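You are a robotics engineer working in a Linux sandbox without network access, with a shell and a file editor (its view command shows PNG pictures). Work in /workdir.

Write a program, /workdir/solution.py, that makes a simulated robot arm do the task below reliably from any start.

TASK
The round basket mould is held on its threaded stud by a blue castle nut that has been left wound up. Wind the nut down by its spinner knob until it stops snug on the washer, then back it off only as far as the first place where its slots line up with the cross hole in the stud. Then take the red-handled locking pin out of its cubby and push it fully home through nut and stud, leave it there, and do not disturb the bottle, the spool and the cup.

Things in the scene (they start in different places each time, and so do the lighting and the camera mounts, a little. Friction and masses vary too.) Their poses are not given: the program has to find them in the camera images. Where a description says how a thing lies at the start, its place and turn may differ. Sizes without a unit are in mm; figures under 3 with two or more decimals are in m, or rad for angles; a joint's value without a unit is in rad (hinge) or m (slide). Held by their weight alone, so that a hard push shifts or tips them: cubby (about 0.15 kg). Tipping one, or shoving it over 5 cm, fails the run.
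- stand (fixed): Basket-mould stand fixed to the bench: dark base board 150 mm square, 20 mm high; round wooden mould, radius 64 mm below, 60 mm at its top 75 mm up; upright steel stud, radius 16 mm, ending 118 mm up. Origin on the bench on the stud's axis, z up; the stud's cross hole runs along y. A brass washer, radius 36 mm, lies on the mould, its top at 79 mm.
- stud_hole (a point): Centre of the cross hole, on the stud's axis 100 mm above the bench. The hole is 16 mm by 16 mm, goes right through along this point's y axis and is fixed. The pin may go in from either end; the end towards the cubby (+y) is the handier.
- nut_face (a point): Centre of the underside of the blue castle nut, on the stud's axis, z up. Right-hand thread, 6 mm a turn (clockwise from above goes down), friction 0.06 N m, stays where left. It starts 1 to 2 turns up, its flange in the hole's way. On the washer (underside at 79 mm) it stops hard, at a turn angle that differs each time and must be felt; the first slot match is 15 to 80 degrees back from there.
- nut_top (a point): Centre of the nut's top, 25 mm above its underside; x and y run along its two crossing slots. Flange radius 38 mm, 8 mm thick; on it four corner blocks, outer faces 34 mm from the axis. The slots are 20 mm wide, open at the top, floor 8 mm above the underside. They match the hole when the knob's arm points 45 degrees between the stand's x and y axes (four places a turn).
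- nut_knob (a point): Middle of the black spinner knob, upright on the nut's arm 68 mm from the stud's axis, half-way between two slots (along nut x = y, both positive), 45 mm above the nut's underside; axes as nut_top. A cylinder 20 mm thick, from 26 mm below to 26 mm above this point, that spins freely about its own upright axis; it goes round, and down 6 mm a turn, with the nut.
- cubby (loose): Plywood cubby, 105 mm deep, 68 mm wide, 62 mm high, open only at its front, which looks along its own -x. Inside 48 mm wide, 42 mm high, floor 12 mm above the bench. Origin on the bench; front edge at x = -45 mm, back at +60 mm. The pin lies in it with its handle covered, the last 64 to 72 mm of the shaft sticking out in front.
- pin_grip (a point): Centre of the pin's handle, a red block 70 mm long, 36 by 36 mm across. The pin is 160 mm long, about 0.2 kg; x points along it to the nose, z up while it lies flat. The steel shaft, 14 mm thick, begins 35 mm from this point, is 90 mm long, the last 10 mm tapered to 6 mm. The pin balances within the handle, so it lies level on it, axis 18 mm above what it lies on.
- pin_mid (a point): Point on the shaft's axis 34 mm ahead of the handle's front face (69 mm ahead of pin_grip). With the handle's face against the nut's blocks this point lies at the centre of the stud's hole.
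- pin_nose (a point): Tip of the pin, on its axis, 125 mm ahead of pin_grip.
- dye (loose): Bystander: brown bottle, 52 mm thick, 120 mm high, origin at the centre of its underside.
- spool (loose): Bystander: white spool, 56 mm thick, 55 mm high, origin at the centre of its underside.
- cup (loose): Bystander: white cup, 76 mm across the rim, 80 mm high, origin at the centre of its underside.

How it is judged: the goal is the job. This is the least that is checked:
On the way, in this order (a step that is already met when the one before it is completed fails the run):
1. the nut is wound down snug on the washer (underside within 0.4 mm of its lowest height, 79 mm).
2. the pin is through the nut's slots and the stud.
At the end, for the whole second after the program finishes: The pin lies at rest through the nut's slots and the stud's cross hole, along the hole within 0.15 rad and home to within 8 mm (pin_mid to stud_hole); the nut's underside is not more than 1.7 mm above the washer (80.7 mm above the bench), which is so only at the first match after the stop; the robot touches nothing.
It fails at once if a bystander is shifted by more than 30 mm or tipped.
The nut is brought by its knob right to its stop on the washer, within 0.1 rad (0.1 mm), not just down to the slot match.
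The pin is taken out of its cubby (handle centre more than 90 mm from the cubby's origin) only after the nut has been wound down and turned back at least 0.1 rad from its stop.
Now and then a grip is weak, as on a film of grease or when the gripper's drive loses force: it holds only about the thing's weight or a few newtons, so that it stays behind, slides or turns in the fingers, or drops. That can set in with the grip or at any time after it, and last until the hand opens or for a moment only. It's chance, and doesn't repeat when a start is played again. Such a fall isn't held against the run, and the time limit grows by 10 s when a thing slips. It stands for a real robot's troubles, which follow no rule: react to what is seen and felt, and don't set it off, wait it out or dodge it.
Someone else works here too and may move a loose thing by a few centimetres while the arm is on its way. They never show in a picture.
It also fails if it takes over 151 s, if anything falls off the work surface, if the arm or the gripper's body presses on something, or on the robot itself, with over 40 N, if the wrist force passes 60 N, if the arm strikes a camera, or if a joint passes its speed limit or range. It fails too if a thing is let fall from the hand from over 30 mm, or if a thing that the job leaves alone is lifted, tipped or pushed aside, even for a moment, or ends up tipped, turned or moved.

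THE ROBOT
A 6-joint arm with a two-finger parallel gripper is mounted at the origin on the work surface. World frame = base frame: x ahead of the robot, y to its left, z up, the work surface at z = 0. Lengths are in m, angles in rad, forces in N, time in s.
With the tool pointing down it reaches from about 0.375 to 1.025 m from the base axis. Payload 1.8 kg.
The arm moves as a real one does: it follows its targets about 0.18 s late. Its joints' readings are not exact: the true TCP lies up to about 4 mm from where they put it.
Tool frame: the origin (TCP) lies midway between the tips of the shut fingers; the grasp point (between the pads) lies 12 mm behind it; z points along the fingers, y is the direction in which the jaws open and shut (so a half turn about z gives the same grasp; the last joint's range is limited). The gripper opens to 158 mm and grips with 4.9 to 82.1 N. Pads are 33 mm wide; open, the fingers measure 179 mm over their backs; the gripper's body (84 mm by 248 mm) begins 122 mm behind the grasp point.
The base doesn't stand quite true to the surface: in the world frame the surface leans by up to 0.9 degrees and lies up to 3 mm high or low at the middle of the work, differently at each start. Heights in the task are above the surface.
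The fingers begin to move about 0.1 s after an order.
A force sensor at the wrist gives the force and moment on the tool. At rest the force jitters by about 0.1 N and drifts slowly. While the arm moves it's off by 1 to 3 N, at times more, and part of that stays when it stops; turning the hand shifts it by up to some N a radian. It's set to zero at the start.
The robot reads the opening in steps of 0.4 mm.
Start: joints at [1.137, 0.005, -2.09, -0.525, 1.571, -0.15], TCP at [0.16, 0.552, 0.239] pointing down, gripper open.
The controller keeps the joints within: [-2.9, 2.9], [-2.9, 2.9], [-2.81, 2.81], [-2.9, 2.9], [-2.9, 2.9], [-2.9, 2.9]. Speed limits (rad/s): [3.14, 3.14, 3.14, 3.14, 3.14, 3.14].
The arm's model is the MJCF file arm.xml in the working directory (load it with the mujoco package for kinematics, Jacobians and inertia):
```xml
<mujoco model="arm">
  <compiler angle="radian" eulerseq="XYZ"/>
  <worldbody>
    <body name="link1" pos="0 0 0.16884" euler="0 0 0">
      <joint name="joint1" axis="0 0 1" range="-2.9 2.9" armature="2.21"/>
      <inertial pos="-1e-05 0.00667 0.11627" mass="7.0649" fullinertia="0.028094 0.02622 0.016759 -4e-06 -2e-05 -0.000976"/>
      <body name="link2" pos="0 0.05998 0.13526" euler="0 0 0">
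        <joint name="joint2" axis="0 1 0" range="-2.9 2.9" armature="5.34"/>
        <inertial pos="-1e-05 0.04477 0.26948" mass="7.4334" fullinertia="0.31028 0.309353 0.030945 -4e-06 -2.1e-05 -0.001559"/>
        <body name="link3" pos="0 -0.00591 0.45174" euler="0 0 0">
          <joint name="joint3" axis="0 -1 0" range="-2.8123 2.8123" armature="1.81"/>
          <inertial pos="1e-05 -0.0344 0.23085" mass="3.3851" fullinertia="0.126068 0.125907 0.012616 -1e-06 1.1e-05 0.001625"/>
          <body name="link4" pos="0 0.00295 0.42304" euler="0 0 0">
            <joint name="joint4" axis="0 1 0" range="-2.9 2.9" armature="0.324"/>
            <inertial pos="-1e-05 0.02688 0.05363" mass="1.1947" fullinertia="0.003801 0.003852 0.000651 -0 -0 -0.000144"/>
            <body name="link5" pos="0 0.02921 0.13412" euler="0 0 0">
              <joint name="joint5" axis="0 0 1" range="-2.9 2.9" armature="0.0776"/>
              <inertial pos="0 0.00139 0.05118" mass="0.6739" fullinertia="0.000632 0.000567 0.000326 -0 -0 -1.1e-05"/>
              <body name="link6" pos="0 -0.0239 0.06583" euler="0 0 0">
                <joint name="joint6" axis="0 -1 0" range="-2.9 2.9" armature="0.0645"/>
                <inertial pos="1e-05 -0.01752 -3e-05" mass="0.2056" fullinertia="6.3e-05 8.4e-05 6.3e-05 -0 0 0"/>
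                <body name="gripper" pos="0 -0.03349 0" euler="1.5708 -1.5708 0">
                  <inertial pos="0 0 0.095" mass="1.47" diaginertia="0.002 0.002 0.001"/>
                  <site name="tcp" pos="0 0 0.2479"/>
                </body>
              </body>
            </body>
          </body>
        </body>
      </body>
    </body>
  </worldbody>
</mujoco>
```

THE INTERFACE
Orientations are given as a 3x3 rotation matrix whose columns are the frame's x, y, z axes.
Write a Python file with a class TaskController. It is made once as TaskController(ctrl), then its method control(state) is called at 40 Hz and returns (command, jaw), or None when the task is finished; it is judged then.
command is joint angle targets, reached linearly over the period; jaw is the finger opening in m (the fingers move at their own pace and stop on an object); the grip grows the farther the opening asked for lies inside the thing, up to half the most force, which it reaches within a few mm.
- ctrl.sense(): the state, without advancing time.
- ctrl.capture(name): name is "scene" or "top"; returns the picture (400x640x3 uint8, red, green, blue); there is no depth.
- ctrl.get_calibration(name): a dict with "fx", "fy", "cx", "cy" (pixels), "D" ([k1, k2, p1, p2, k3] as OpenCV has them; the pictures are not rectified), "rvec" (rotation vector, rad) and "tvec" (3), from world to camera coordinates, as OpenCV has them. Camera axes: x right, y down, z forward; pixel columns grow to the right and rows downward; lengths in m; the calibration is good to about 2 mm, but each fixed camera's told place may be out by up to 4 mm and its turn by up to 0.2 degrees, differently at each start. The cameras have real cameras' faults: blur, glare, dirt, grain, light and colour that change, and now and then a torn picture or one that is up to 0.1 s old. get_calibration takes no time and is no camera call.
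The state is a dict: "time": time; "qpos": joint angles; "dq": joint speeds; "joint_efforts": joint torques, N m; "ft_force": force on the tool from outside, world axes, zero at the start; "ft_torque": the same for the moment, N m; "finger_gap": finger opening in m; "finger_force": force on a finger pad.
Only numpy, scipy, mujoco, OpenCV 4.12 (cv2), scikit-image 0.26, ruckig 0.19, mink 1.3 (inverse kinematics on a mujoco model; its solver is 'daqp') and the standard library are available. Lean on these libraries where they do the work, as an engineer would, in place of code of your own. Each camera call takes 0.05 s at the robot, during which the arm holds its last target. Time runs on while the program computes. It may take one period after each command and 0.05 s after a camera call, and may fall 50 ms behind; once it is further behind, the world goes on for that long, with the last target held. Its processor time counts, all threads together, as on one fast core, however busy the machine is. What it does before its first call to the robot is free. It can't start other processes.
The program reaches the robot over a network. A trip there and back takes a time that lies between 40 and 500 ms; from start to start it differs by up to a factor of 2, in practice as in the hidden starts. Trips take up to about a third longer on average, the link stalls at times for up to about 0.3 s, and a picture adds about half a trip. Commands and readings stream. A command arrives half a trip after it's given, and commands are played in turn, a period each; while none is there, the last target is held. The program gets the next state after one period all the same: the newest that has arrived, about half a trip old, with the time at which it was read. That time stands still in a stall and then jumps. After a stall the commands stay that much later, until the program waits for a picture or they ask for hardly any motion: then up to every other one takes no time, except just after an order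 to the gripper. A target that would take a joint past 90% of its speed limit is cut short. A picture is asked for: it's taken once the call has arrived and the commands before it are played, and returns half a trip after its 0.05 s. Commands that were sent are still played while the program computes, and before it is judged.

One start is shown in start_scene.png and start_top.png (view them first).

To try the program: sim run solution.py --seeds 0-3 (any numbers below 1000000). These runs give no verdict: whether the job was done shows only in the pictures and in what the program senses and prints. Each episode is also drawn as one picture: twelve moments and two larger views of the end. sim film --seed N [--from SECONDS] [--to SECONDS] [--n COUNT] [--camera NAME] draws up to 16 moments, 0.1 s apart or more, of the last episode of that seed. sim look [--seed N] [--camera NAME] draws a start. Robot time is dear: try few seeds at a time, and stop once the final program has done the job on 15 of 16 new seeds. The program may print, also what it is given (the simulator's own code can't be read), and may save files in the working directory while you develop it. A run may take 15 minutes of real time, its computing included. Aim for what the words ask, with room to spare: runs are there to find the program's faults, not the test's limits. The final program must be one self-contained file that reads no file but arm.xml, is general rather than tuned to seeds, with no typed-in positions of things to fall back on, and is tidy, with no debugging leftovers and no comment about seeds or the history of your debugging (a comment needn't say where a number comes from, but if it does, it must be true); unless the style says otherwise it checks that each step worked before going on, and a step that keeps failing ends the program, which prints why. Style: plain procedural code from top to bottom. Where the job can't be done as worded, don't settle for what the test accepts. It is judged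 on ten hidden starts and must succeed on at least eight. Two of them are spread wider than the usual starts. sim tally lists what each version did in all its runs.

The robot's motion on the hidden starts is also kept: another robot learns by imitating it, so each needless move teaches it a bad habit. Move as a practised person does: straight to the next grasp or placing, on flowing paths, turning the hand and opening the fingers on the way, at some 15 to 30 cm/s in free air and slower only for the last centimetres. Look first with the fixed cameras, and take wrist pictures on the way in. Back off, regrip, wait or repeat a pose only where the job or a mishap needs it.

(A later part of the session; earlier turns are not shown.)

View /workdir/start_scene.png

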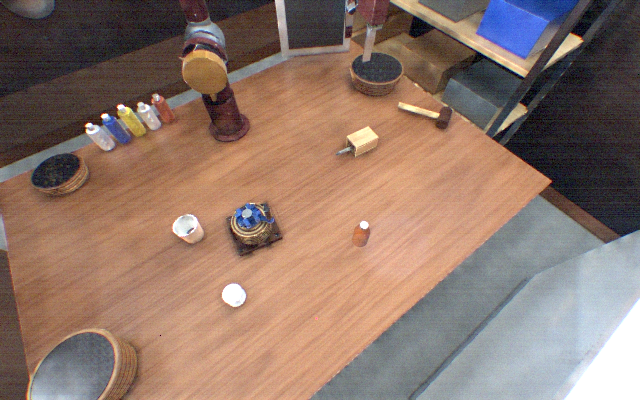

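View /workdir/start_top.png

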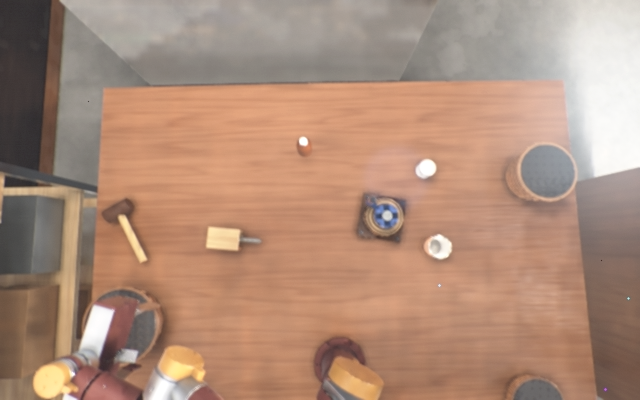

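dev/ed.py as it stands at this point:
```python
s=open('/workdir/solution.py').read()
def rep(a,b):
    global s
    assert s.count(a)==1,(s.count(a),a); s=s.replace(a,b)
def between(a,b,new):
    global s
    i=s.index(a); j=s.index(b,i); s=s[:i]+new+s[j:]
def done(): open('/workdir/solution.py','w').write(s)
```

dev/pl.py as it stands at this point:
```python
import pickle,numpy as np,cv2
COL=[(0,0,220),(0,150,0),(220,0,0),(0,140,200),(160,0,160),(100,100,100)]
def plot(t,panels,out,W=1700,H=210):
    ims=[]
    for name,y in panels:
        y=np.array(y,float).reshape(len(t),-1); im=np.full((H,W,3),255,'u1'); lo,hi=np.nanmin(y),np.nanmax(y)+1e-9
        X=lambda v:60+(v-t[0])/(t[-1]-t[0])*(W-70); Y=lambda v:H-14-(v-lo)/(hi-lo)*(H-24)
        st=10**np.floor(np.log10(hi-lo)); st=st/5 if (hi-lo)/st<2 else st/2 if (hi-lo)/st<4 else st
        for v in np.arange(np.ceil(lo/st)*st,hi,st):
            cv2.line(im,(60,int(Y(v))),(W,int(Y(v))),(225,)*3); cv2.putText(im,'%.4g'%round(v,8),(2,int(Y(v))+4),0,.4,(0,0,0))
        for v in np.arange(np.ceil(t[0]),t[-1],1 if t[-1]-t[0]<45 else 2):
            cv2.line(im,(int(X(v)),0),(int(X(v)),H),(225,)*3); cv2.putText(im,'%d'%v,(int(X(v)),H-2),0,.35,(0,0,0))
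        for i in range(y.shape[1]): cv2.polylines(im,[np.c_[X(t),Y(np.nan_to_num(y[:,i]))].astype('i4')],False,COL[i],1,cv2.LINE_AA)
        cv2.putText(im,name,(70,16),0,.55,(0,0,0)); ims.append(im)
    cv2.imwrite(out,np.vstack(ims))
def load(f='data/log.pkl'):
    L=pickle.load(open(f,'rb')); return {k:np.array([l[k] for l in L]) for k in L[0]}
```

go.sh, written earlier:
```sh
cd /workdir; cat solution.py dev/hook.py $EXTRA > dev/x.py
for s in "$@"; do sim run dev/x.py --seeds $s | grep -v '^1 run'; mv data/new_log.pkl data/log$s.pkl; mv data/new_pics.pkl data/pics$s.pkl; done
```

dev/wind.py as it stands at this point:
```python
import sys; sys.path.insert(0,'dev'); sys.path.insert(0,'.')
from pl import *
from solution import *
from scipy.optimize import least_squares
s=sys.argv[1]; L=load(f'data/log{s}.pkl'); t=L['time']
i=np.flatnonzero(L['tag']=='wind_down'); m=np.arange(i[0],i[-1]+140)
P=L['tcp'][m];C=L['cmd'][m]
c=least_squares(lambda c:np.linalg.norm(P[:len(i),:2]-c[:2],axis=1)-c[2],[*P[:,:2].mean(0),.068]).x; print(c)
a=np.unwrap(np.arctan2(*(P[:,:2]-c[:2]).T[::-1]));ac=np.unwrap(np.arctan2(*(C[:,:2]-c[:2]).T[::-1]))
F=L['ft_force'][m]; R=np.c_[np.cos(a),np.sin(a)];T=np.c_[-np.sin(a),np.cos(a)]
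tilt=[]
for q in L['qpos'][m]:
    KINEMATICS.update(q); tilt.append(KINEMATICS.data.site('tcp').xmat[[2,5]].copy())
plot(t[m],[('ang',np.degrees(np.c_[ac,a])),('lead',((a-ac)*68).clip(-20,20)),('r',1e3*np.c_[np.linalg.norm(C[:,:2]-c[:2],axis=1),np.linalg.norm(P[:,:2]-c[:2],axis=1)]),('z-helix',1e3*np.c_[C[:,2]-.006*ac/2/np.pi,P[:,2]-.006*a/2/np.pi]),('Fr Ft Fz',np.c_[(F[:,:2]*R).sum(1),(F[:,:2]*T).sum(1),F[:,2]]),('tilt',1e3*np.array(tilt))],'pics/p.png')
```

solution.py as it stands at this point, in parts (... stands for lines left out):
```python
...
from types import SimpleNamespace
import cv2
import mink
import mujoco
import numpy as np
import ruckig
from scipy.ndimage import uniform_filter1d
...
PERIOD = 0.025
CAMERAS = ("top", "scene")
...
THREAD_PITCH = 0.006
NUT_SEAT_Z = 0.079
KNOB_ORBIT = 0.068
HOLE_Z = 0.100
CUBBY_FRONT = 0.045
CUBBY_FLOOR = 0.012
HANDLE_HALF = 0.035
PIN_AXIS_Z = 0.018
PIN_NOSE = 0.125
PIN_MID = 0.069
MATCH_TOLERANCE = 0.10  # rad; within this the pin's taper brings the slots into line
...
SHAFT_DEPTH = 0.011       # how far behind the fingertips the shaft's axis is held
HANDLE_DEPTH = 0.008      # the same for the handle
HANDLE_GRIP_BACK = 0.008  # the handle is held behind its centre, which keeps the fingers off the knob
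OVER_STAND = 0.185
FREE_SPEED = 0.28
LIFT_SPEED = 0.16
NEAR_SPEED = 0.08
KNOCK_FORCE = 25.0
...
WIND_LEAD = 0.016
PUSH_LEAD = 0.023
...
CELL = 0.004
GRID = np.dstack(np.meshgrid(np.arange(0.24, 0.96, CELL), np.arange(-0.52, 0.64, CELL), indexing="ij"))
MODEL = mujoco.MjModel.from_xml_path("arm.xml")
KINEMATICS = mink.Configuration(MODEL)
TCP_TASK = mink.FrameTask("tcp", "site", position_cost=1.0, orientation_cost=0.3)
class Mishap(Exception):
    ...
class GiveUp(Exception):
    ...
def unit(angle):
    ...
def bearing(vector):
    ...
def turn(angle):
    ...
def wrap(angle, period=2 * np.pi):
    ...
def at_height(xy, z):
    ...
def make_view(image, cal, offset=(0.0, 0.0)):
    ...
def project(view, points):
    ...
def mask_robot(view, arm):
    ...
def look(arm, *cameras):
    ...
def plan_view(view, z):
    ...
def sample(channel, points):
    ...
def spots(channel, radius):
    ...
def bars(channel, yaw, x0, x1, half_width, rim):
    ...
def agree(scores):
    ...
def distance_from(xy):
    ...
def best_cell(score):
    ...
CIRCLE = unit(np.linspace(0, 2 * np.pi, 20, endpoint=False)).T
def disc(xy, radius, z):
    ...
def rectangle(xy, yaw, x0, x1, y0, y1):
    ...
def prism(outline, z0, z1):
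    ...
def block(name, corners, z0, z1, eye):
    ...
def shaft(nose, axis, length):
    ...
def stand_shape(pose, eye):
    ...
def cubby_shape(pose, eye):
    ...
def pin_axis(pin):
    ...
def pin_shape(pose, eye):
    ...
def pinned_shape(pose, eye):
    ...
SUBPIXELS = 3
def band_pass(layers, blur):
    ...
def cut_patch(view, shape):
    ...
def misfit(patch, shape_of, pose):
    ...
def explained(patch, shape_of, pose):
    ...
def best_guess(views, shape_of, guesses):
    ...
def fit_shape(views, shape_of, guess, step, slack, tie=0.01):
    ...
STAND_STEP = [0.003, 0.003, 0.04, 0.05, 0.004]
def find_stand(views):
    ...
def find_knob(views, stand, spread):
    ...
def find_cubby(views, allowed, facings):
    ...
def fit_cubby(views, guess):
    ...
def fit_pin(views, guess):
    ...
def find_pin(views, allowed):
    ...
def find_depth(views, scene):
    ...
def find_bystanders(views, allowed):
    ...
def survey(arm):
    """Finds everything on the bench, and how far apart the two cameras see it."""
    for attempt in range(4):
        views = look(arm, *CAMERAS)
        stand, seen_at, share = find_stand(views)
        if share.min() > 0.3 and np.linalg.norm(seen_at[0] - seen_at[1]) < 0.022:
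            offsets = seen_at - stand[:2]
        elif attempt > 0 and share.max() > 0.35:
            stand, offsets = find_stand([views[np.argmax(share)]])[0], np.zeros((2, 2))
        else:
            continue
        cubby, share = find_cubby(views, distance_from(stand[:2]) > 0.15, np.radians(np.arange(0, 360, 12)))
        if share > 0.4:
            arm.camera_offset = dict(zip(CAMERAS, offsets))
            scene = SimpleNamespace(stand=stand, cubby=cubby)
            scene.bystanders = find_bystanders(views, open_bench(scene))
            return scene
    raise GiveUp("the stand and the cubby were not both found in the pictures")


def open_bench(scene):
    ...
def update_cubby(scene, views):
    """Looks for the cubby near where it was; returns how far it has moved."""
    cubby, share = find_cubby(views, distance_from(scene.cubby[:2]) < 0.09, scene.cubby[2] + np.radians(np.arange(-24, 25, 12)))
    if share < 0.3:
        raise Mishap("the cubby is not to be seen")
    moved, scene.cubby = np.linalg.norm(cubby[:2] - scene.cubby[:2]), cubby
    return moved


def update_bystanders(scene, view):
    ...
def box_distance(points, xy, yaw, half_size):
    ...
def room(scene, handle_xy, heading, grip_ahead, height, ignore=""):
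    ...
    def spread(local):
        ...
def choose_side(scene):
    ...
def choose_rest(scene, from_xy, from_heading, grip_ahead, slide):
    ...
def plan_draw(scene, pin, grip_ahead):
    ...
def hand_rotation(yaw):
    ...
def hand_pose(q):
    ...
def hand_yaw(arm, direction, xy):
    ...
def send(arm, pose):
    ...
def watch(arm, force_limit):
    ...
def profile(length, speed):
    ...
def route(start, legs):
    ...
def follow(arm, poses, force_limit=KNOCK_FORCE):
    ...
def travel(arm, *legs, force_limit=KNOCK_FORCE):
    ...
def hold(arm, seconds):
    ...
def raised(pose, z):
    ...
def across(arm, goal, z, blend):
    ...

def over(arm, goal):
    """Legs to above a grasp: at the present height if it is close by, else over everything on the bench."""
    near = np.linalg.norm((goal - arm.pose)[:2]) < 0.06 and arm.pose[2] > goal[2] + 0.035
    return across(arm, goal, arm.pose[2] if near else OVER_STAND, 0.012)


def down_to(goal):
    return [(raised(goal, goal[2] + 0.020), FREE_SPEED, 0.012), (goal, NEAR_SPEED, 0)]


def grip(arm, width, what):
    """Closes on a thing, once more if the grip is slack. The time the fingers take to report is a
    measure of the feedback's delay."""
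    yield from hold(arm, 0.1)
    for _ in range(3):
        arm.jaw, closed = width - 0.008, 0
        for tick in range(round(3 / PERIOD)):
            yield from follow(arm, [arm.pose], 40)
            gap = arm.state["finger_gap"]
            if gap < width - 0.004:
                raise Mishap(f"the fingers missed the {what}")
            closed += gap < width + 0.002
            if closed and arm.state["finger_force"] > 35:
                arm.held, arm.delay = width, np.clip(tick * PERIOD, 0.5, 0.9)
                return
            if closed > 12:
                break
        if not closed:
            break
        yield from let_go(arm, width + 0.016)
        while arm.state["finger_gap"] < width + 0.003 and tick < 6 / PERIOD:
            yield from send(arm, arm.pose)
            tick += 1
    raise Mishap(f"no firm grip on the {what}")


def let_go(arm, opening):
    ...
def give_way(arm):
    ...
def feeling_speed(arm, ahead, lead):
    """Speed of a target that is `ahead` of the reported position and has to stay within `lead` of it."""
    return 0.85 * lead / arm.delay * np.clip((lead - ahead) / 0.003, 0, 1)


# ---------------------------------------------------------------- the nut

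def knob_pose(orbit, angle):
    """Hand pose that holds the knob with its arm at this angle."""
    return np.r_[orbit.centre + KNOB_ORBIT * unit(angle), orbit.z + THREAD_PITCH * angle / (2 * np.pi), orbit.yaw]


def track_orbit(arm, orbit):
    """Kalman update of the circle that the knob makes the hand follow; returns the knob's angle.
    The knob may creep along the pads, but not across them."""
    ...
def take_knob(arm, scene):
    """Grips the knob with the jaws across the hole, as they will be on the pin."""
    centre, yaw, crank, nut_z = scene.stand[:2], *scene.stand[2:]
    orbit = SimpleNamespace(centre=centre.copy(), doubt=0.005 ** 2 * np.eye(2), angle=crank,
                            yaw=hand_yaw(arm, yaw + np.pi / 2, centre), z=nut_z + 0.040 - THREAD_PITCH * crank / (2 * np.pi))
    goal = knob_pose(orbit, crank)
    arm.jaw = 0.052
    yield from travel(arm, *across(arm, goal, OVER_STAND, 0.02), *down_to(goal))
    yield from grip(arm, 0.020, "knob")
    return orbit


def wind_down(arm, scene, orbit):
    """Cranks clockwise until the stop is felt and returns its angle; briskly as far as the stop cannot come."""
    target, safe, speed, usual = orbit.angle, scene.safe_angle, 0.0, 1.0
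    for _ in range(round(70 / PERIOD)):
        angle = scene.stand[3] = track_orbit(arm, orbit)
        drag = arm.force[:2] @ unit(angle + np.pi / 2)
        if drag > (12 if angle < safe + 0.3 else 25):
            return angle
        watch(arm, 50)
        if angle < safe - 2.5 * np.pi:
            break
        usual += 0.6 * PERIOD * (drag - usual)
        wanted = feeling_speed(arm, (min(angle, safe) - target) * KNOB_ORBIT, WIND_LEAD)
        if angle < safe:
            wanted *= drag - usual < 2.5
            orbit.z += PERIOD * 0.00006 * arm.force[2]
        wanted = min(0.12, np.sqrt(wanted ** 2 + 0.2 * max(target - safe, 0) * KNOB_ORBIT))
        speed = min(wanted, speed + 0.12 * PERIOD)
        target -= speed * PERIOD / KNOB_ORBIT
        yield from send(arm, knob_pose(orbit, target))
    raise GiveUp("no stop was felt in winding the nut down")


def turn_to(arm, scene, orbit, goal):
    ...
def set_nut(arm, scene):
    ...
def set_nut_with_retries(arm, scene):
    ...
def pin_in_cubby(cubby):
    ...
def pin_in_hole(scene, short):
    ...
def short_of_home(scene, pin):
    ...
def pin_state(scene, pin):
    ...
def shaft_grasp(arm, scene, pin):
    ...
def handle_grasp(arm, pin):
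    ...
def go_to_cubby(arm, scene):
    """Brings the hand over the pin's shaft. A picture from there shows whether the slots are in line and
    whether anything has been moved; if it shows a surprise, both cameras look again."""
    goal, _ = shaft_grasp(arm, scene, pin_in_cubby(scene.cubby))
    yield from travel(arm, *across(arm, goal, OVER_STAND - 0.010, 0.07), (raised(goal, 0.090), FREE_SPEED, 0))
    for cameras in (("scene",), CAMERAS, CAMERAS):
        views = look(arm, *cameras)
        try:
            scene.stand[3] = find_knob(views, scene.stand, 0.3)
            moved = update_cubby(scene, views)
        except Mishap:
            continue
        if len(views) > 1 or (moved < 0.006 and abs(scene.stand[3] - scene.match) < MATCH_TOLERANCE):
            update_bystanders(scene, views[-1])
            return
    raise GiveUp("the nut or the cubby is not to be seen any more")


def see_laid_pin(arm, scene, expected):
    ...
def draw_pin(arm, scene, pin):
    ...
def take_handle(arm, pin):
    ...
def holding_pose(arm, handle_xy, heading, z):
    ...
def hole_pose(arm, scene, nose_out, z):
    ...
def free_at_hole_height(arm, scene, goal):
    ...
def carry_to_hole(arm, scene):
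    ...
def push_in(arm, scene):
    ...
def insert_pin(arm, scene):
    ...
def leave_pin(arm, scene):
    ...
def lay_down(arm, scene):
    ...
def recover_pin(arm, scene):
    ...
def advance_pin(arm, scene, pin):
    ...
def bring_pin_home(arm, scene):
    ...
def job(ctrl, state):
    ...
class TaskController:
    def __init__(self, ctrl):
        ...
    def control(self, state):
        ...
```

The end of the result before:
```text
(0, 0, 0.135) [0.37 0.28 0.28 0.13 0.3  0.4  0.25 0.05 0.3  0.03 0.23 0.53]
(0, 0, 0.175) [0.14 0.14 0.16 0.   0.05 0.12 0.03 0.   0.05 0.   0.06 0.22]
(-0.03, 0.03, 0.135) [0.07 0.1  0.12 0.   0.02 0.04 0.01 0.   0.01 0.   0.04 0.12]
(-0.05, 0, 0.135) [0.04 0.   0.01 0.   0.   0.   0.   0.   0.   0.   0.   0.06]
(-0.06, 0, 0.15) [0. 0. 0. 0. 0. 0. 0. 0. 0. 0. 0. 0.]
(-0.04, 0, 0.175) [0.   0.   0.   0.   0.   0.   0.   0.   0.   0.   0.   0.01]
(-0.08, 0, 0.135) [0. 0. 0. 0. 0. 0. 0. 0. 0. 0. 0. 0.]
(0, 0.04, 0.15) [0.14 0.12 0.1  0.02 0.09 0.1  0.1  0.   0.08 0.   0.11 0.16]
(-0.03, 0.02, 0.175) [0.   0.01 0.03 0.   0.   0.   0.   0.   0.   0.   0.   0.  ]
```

```bash
cd /workdir; python - <<'E'
import sys; sys.path.insert(0,'dev')
from ed import *
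between('''    """Brings the hand over the pin's shaft.''','''    for cameras in (("scene",)''','''    """Brings the hand near the pin's shaft, just out of the scene camera's way. A picture from there shows whether
    the slots are in line and whether anything has been moved; if it shows a surprise, both cameras look again."""
    goal, _ = shaft_grasp(arm, scene, pin_in_cubby(scene.cubby))
    jaws = unit(goal[3] + np.pi / 2)
    goal[:2] -= 0.050 * jaws * np.sign(jaws @ (scene.eye[:2] - goal[:2]))
    yield from travel(arm, *across(arm, goal, OVER_STAND - 0.010, 0.06), (raised(goal, 0.140), FREE_SPEED, 0))
''')
rep("scene = SimpleNamespace(stand=stand, cubby=cubby)","scene = SimpleNamespace(stand=stand, cubby=cubby, eye=views[-1].eye)")
between("    near = np.linalg.norm((goal - arm.pose)","\n\ndef down_to",'''    near = np.linalg.norm((goal - arm.pose)[:2]) < (0.12 if arm.pose[2] > 0.135 else 0.06) and arm.pose[2] > goal[2] + 0.035
    return across(arm, goal, arm.pose[2] if near else OVER_STAND, 0.03 if arm.pose[2] > 0.135 or not near else 0.01)
''')
rep('''    cubby, share = find_cubby(views, distance_from(scene.cubby[:2]) < 0.09, scene.cubby[2] + np.radians(np.arange(-24, 25, 12)))
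    if share < 0.3:''','''    cubby, share = max(fit_cubby(views, scene.cubby), key=lambda fit: fit[1],
                       *[find_cubby(views, distance_from(scene.cubby[:2]) < 0.09, scene.cubby[2] + np.radians(np.arange(-24, 25, 12)))])
    if share < 0.4:''')
rep('''    cubby, share = max(fit_cubby(views, scene.cubby), key=lambda fit: fit[1],
                       *[find_cubby(views, distance_from(scene.cubby[:2]) < 0.09, scene.cubby[2] + np.radians(np.arange(-24, 25, 12)))])
''','''    facings = scene.cubby[2] + np.radians(np.arange(-24, 25, 12))
    fits = fit_cubby(views, scene.cubby), find_cubby(views, distance_from(scene.cubby[:2]) < 0.09, facings)
    cubby, share = max(fits, key=lambda fit: fit[1])
''')
done()
E
cat > dev/depth.py <<'E'

def _creep(arm,scene,a,b,z,tag):
    _TAG.append(tag); f0=arm.force.copy(); n=a
    while n>b and (arm.force-f0)[:2]@unit(scene.side)<7:
        n-=.005*PERIOD; yield from send(arm,hole_pose(arm,scene,n,z))
    _TAG.pop()
    L=[l for l in _LOG if l['tag']==tag]
    F=np.array([(l['ft_force']-f0)[:2]@unit(scene.side) for l in L]); N=np.array([(l['tcp'][:2]-scene.stand[:2])@unit(scene.side)-PIN_NOSE-HANDLE_GRIP_BACK for l in L])
    print(tag,[(round(float(f),1),round(float(N[np.argmax(F>f)]*1e3),2)) for f in (2,3,4,5,6)])
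def insert_pin(arm,scene):
    z=arm.pose[2]
    yield from travel(arm,(hole_pose(arm,scene,.025,z+.012),.05,0)); yield from hold(arm,1.2)
    yield from _creep(arm,scene,.025,0,z+.012,'stud')
    yield from travel(arm,(hole_pose(arm,scene,.045,z+.012),.05,0),(hole_pose(arm,scene,.045,z),.05,0)); yield from hold(arm,1.)
    yield from travel(arm,(hole_pose(arm,scene,-.040,z),.02,0)); yield from hold(arm,1.2)
    yield from _creep(arm,scene,-.040,-.075,z,'home')
    yield from hold(arm,1)
E
EXTRA=dev/depth.py bash dev/go.sh 6
```

```text
seed 6: ran (63.32 s, 0.86 s of it while the program computed)
  peaks (forces smoothed over 0.04 s; joint_speed as a share of its limit): {'wrist_N': 43.99, 'joint_speed': 0.33}
  printed:
          find_stand (array([ 0.5095, -0.0423, -0.0819,  2.0785,  0.088 ]), array([0.6882, 0.5646], dtype=float32)) cpu 0.24
          find_cubby (array([ 0.4727,  0.3204,  4.7955,  0.1108, -0.0046, -0.0002]), np.float32(0.72083384)) cpu 0.36
      0.0-  5.6 take_knob peak 4 
      5.6- 27.3 wind_down peak 47 -8.198866054361632
       turns 1.636 true z 88.8 seen z 88.0  centre err [-0.8 -0.3] backoff deg 60.1
     27.3- 30.2 turn_to peak 42 
      0.0- 30.5 set_nut peak 47 
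       match -7.1504600736760064 [ 0.5088 -0.0422 -0.0819 -7.1791  0.08  ]
          find_knob -7.127784673309423 cpu 0.05
          find_cubby (array([ 0.4703,  0.3217,  4.7979,  0.1097, -0.0042,  0.0081]), np.float32(0.61650085)) cpu 0.09
     30.5- 32.9 go_to_cubby peak 11 
          choose_side 1.488919723695924 cpu 0.00
          plan_draw (array([0.474 , 0.2276]), np.float64(4.801762179864851), (array([0.5268, 0.177 ]), np.float64(4.630512377285717), np.float64(0.05244345507488253))) cpu 0.04
          fit_pin (array([0.525 , 0.1779, 0.018 , 4.6095, 0.    ]), np.float32(0.40339375)) cpu 0.02
     32.9- 39.2 draw_pin peak 5 [0.525  0.1779 0.018  4.6095 0.    ]
     39.2- 41.5 take_handle peak 1 
     41.5- 42.8 carry_to_hole peak 6 
    stud [(2.0, 19.67), (3.0, 19.64), (4.0, 19.63), (5.0, 19.6), (6.0, 19.58)]
    home [(2.0, -48.1), (3.0, -48.13), (4.0, -48.16), (5.0, -48.18), (6.0, -48.22)]
          fit_shape (array([ 0.5083, -0.0422, -0.0819, -7.1258,  0.08  ,  1.4563,  0.0038]), array([0.456], dtype=float32)) cpu 0.14
     59.3- 60.9 leave_pin peak 14 [0.5147 0.0303 0.097  4.6305 0.    ]
    Done: the nut is set and the pin is home.
seed 6 drawn, picture: /workdir/pics/film_18_6.png
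```

```bash
cd /workdir; python dev/wind.py 6; python - <<'E'
import sys; sys.path.insert(0,'dev')
from pl import *
L=load('data/log6.pkl'); t=L['time']; m=(t>5)&(t<15)
qc=np.array([np.interp(t-.62,np.arange(len(t))*0+np.maximum.accumulate(t),c) for c in L['qc'].T]).T
plot(t[m],[('F',L['ft_force'][m]),('dq',L['dq'][m]),('eff',L['joint_efforts'][m]),('qerr',1e3*(qc-L['qpos'])[m]),('z',1e3*np.c_[L['cmd'][m,2],L['tcp'][m,2]])],'pics/p2.png')
E
```

View /workdir/pics/p.png

View /workdir/pics/p2.png

```text
[ 0.5086559  -0.0429631   0.06801359]
```

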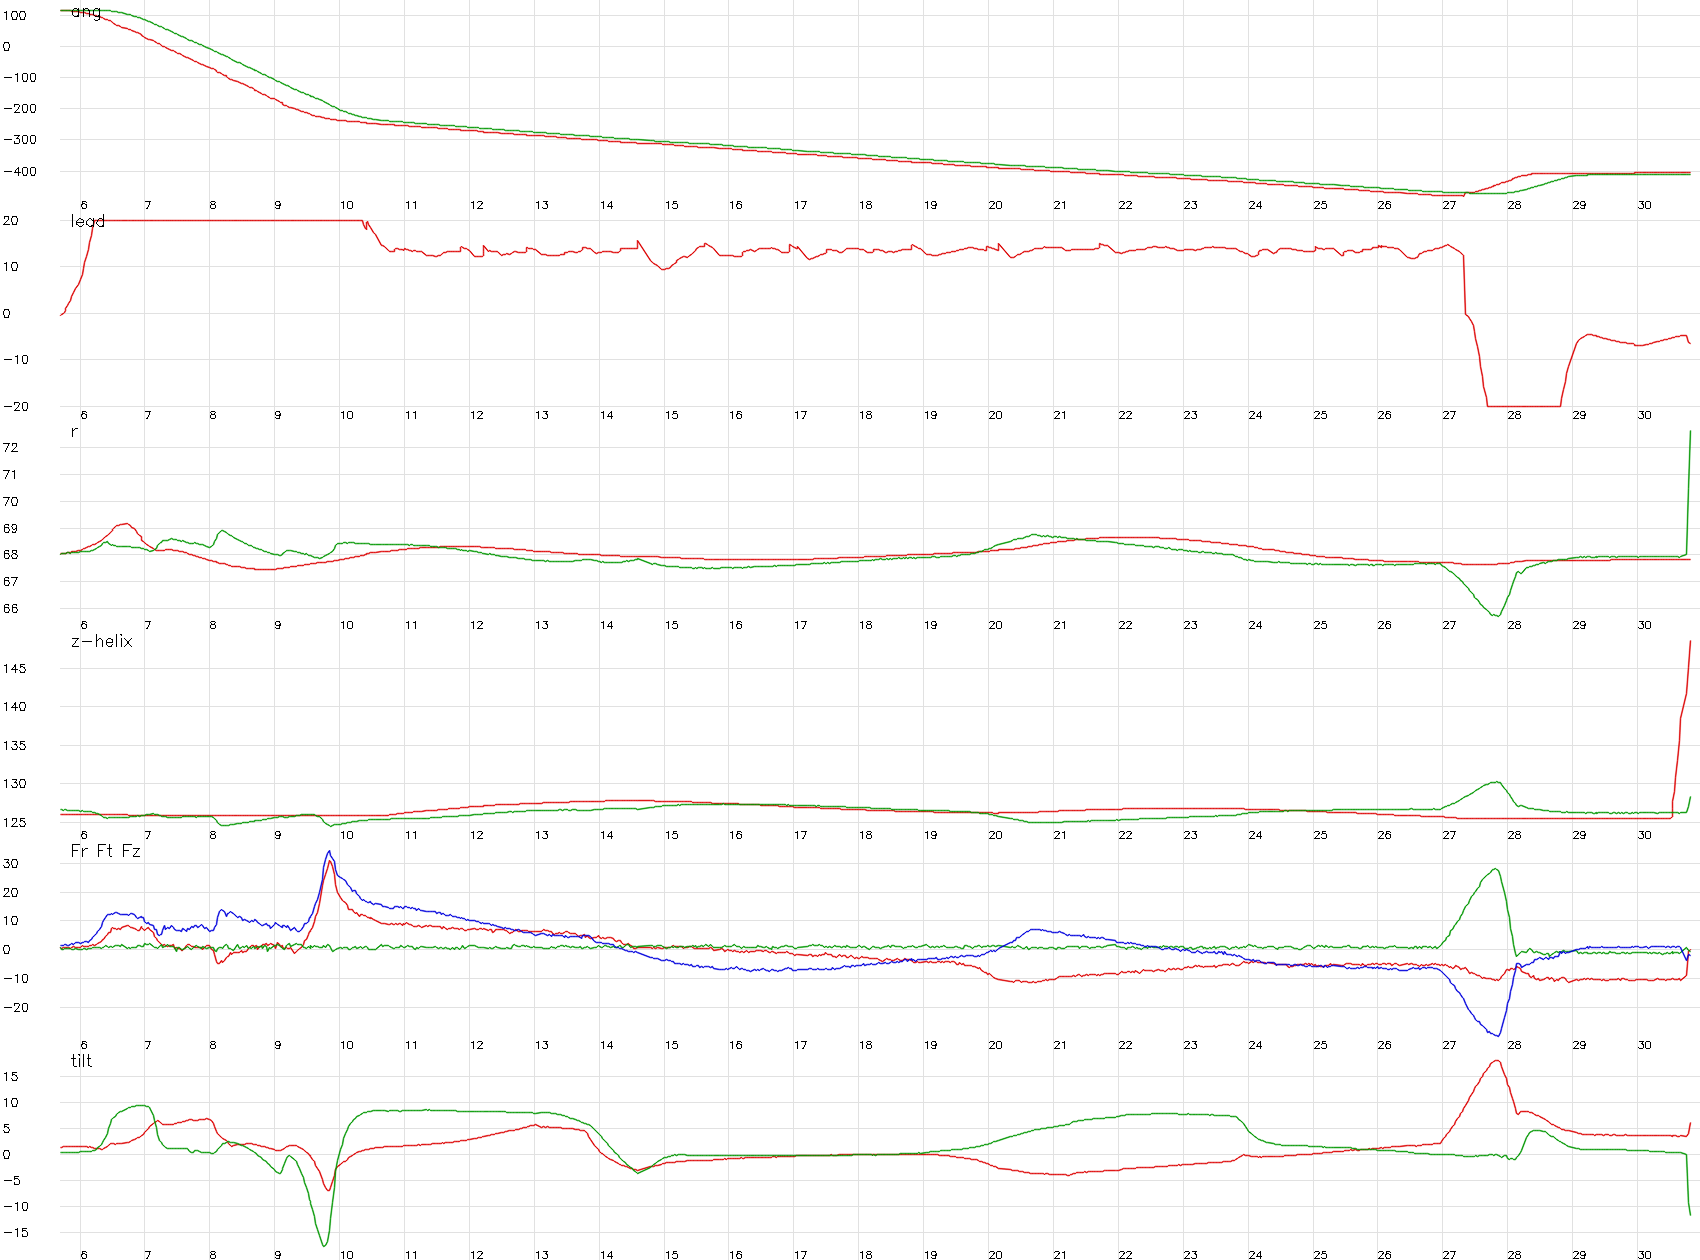

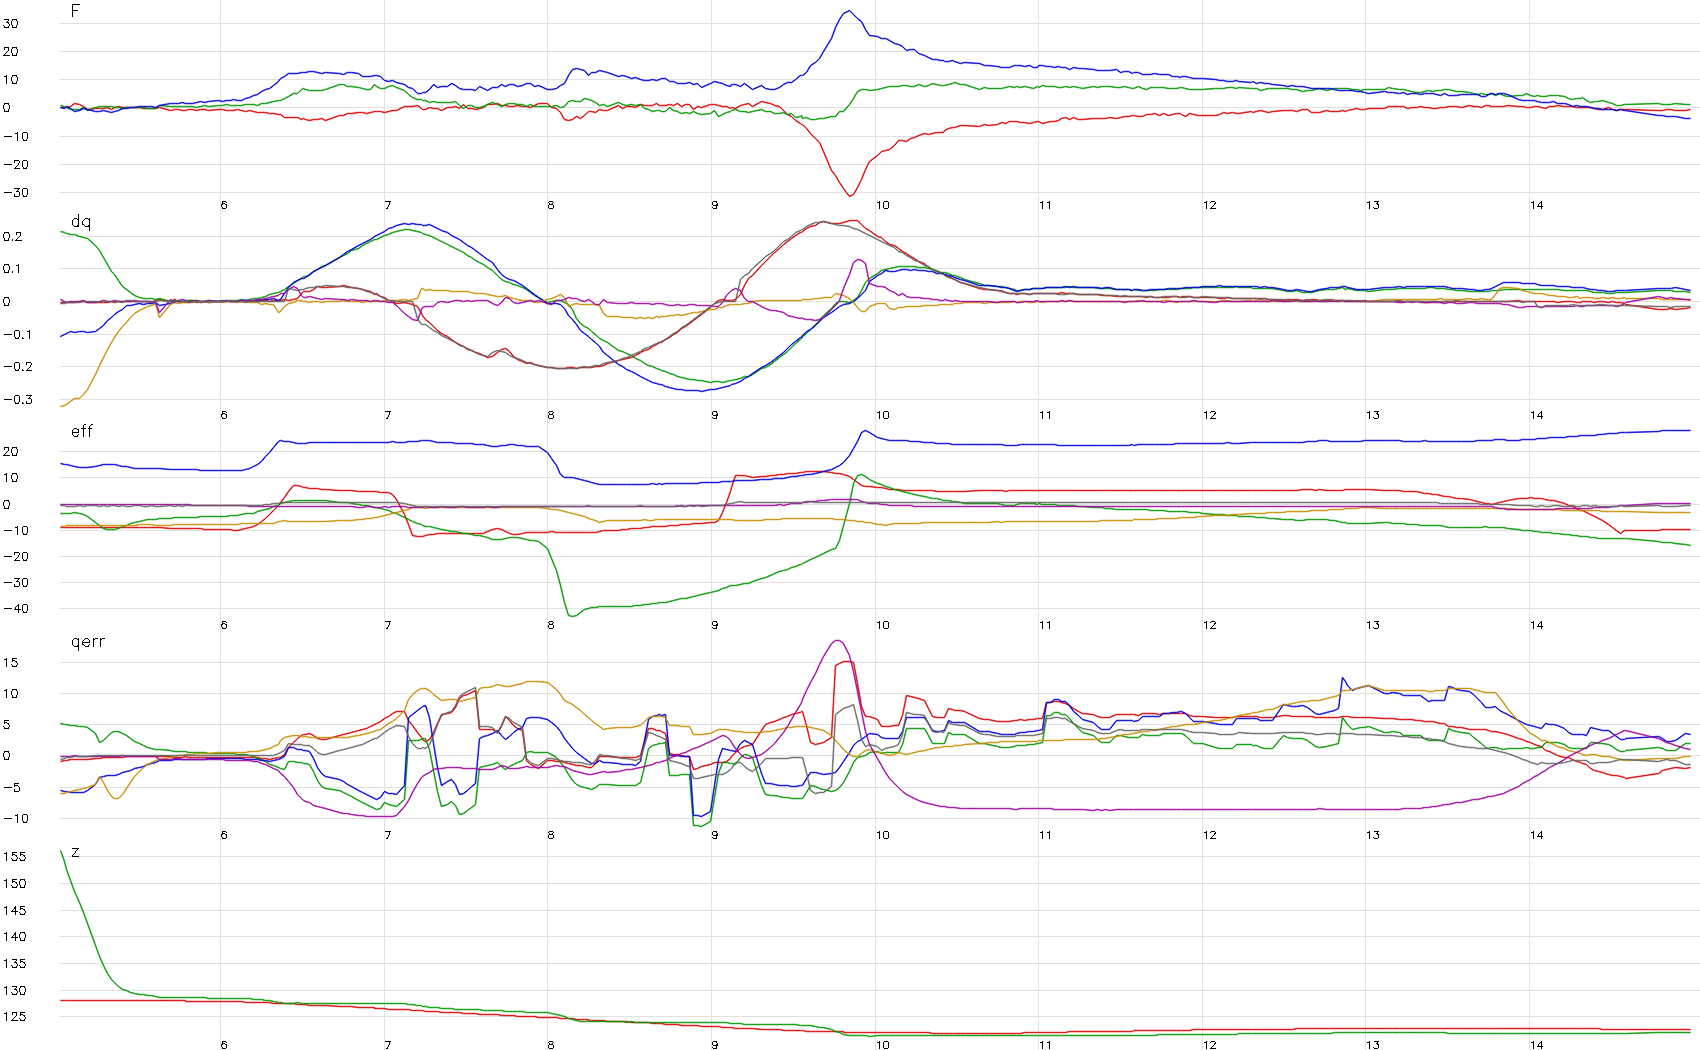

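```bash
cd /workdir; cat > dev/circ.py <<'E'

def job(ctrl,state):
    pose = hand_pose(state["qpos"])
    arm = SimpleNamespace(ctrl=ctrl, state=state, q=np.array(state["qpos"]), pose=pose, at=pose, force=np.zeros(3),jaw=.05, held=None, must_stay_level=False)
    c=np.array([.51,-.04]); P=lambda a:np.r_[c+.068*unit(a),.19,1.49]
    a=2.; yield from travel(arm,(P(a),.28,0)); yield from hold(arm,.5)
    _TAG.append('c'); v=0
    for V,turns in((.12,1.5),(.07,1)):
        a0=a
        while a>a0-turns*2*np.pi:
            v+=np.clip(V-v,-.1*PERIOD,.12*PERIOD); a-=v*PERIOD/.068; yield from send(arm,P(a))
    _pk.dump(_LOG,open('/workdir/data/new_log.pkl','wb')); _pk.dump(0,open('/workdir/data/new_pics.pkl','wb'))
E
cp data/log6.pkl data/log6a.pkl; cp data/pics6.pkl data/pics6a.pkl; EXTRA=dev/circ.py bash dev/go.sh 6; python - <<'E'
import sys; sys.path.insert(0,'dev')
from pl import *
L=load('data/log6.pkl'); t=L['time']; m=L['tag']=='c'; P=L['tcp'][m]; d=P[:,:2]-[.51,-.04]
plot(t[m],[('ang',np.degrees(np.arctan2(d[:,1],d[:,0]))),('r',1e3*np.linalg.norm(d,axis=1)-68),('z',1e3*P[:,2]-190),('dq',L['dq'][m]),('eff',L['joint_efforts'][m])],'pics/p.png')
E
```

View /workdir/pics/p.png

```text
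seed 6: ran (16.81 s)
  peaks (forces smoothed over 0.04 s; joint_speed as a share of its limit): {'wrist_N': 2.71, 'joint_speed': 0.24}
seed 6 drawn, picture: /workdir/pics/film_19_6.png
```

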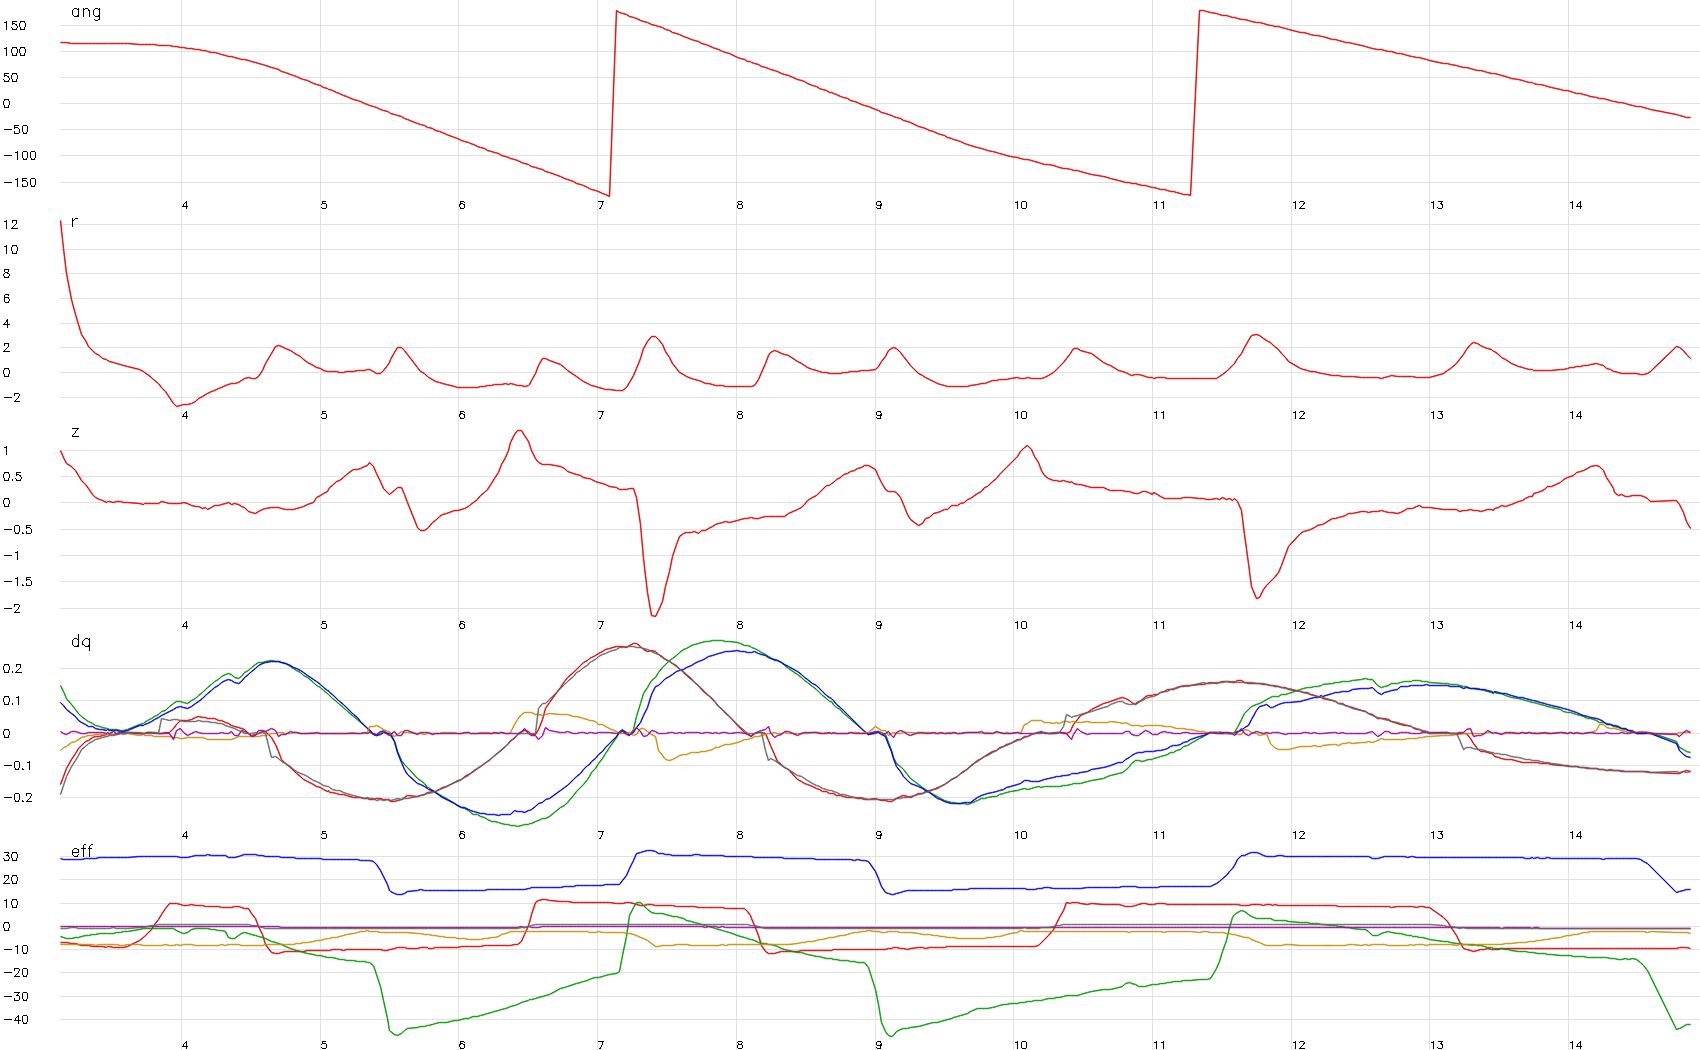

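```bash
cd /workdir; python - <<'E'
import sys; sys.path.insert(0,'dev')
from ed import *
between("def grip(","            yield from follow(arm, [arm.pose], 40)",'''def grip(arm, width, what, squeeze=0.008, firm=35):
    """Closes on a thing, once more if the grip is slack. The time the fingers take to report is a
    measure of the feedback's delay."""
    yield from hold(arm, 0.1)
    for _ in range(3):
        arm.jaw, closed = width - squeeze, 0
        for tick in range(round(3 / PERIOD)):
''')
rep('arm.state["finger_force"] > 35:','arm.state["finger_force"] > firm:')
rep('''    yield from grip(arm, 0.020, "knob")
''','''    yield from grip(arm, 0.020, "knob", 0.0004, 5)
    orbit.z += arm.at[2] - goal[2]
''')
rep('''def knob_pose(orbit, angle):
    """Hand pose that holds the knob with its arm at this angle."""
    return np.r_[orbit.centre + KNOB_ORBIT * unit(angle),''','''def knob_pose(orbit, angle, speed=0.0):
    """Hand pose that holds the knob with its arm at this angle; wider at speed, as the lagging arm cuts the curve."""
    return np.r_[orbit.centre + (KNOB_ORBIT + 0.08 * speed ** 2) * unit(angle),''')
rep("knob_pose(orbit, target))","knob_pose(orbit, target, speed))")
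rep("wanted = min(0.12,","wanted = min(0.11,")
rep("drag > (12 if","drag > (10 if")
done()
E
cat > dev/nutonly.py <<'E'

def go_to_cubby(arm,scene):
    yield from travel(arm,(raised(arm.pose,.2)+[0,.12,0,0],.2,0)) if 0 else travel(arm,*across(arm,arm.pose+[0,.15,0,0],.19,0))
    print('nut err seen',find_knob(look(arm,'scene'),scene.stand,.3)-scene.match)
    raise GiveUp('nut test')
E
EXTRA=dev/nutonly.py bash dev/go.sh 6; sed -i "s/('tilt',1e3\*np.array(tilt))/('ff',L['finger_force'][m])/; s/i\[-1\]+140)/min(i[-1]+100,len(t)))/" dev/wind.py; python dev/wind.py 6
```

View /workdir/pics/p.png

```text
seed 6: ran (35.43 s, 0.38 s of it while the program computed)
  peaks (forces smoothed over 0.04 s; joint_speed as a share of its limit): {'wrist_N': 30.79, 'joint_speed': 0.24}
  printed:
          find_stand (array([ 0.5095, -0.0423, -0.0819,  2.0785,  0.088 ]), array([0.6882, 0.5646], dtype=float32)) cpu 0.19
          find_cubby (array([ 0.4727,  0.3204,  4.7955,  0.1108, -0.0046, -0.0002]), np.float32(0.72083384)) cpu 0.26
      0.0-  5.7 take_knob peak 4 
      5.7- 28.8 wind_down peak 14 -8.193440747348154
       turns 1.635 true z 88.8 seen z 88.0  centre err [-0.5 -0.3] backoff deg 59.8
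     28.8- 31.4 turn_to peak 31 
      0.0- 31.6 set_nut peak 31 
       match -7.1504600736760064 [ 0.5091 -0.0423 -0.0819 -7.1804  0.08  ]
          find_knob -7.147092156009851 cpu 0.07
    nut err seen 0.0033679176661554067
    Stopped: nut test.
seed 6 drawn, picture: /workdir/pics/film_20_6.png
[ 0.50905033 -0.04247409  0.0680799 ]
```

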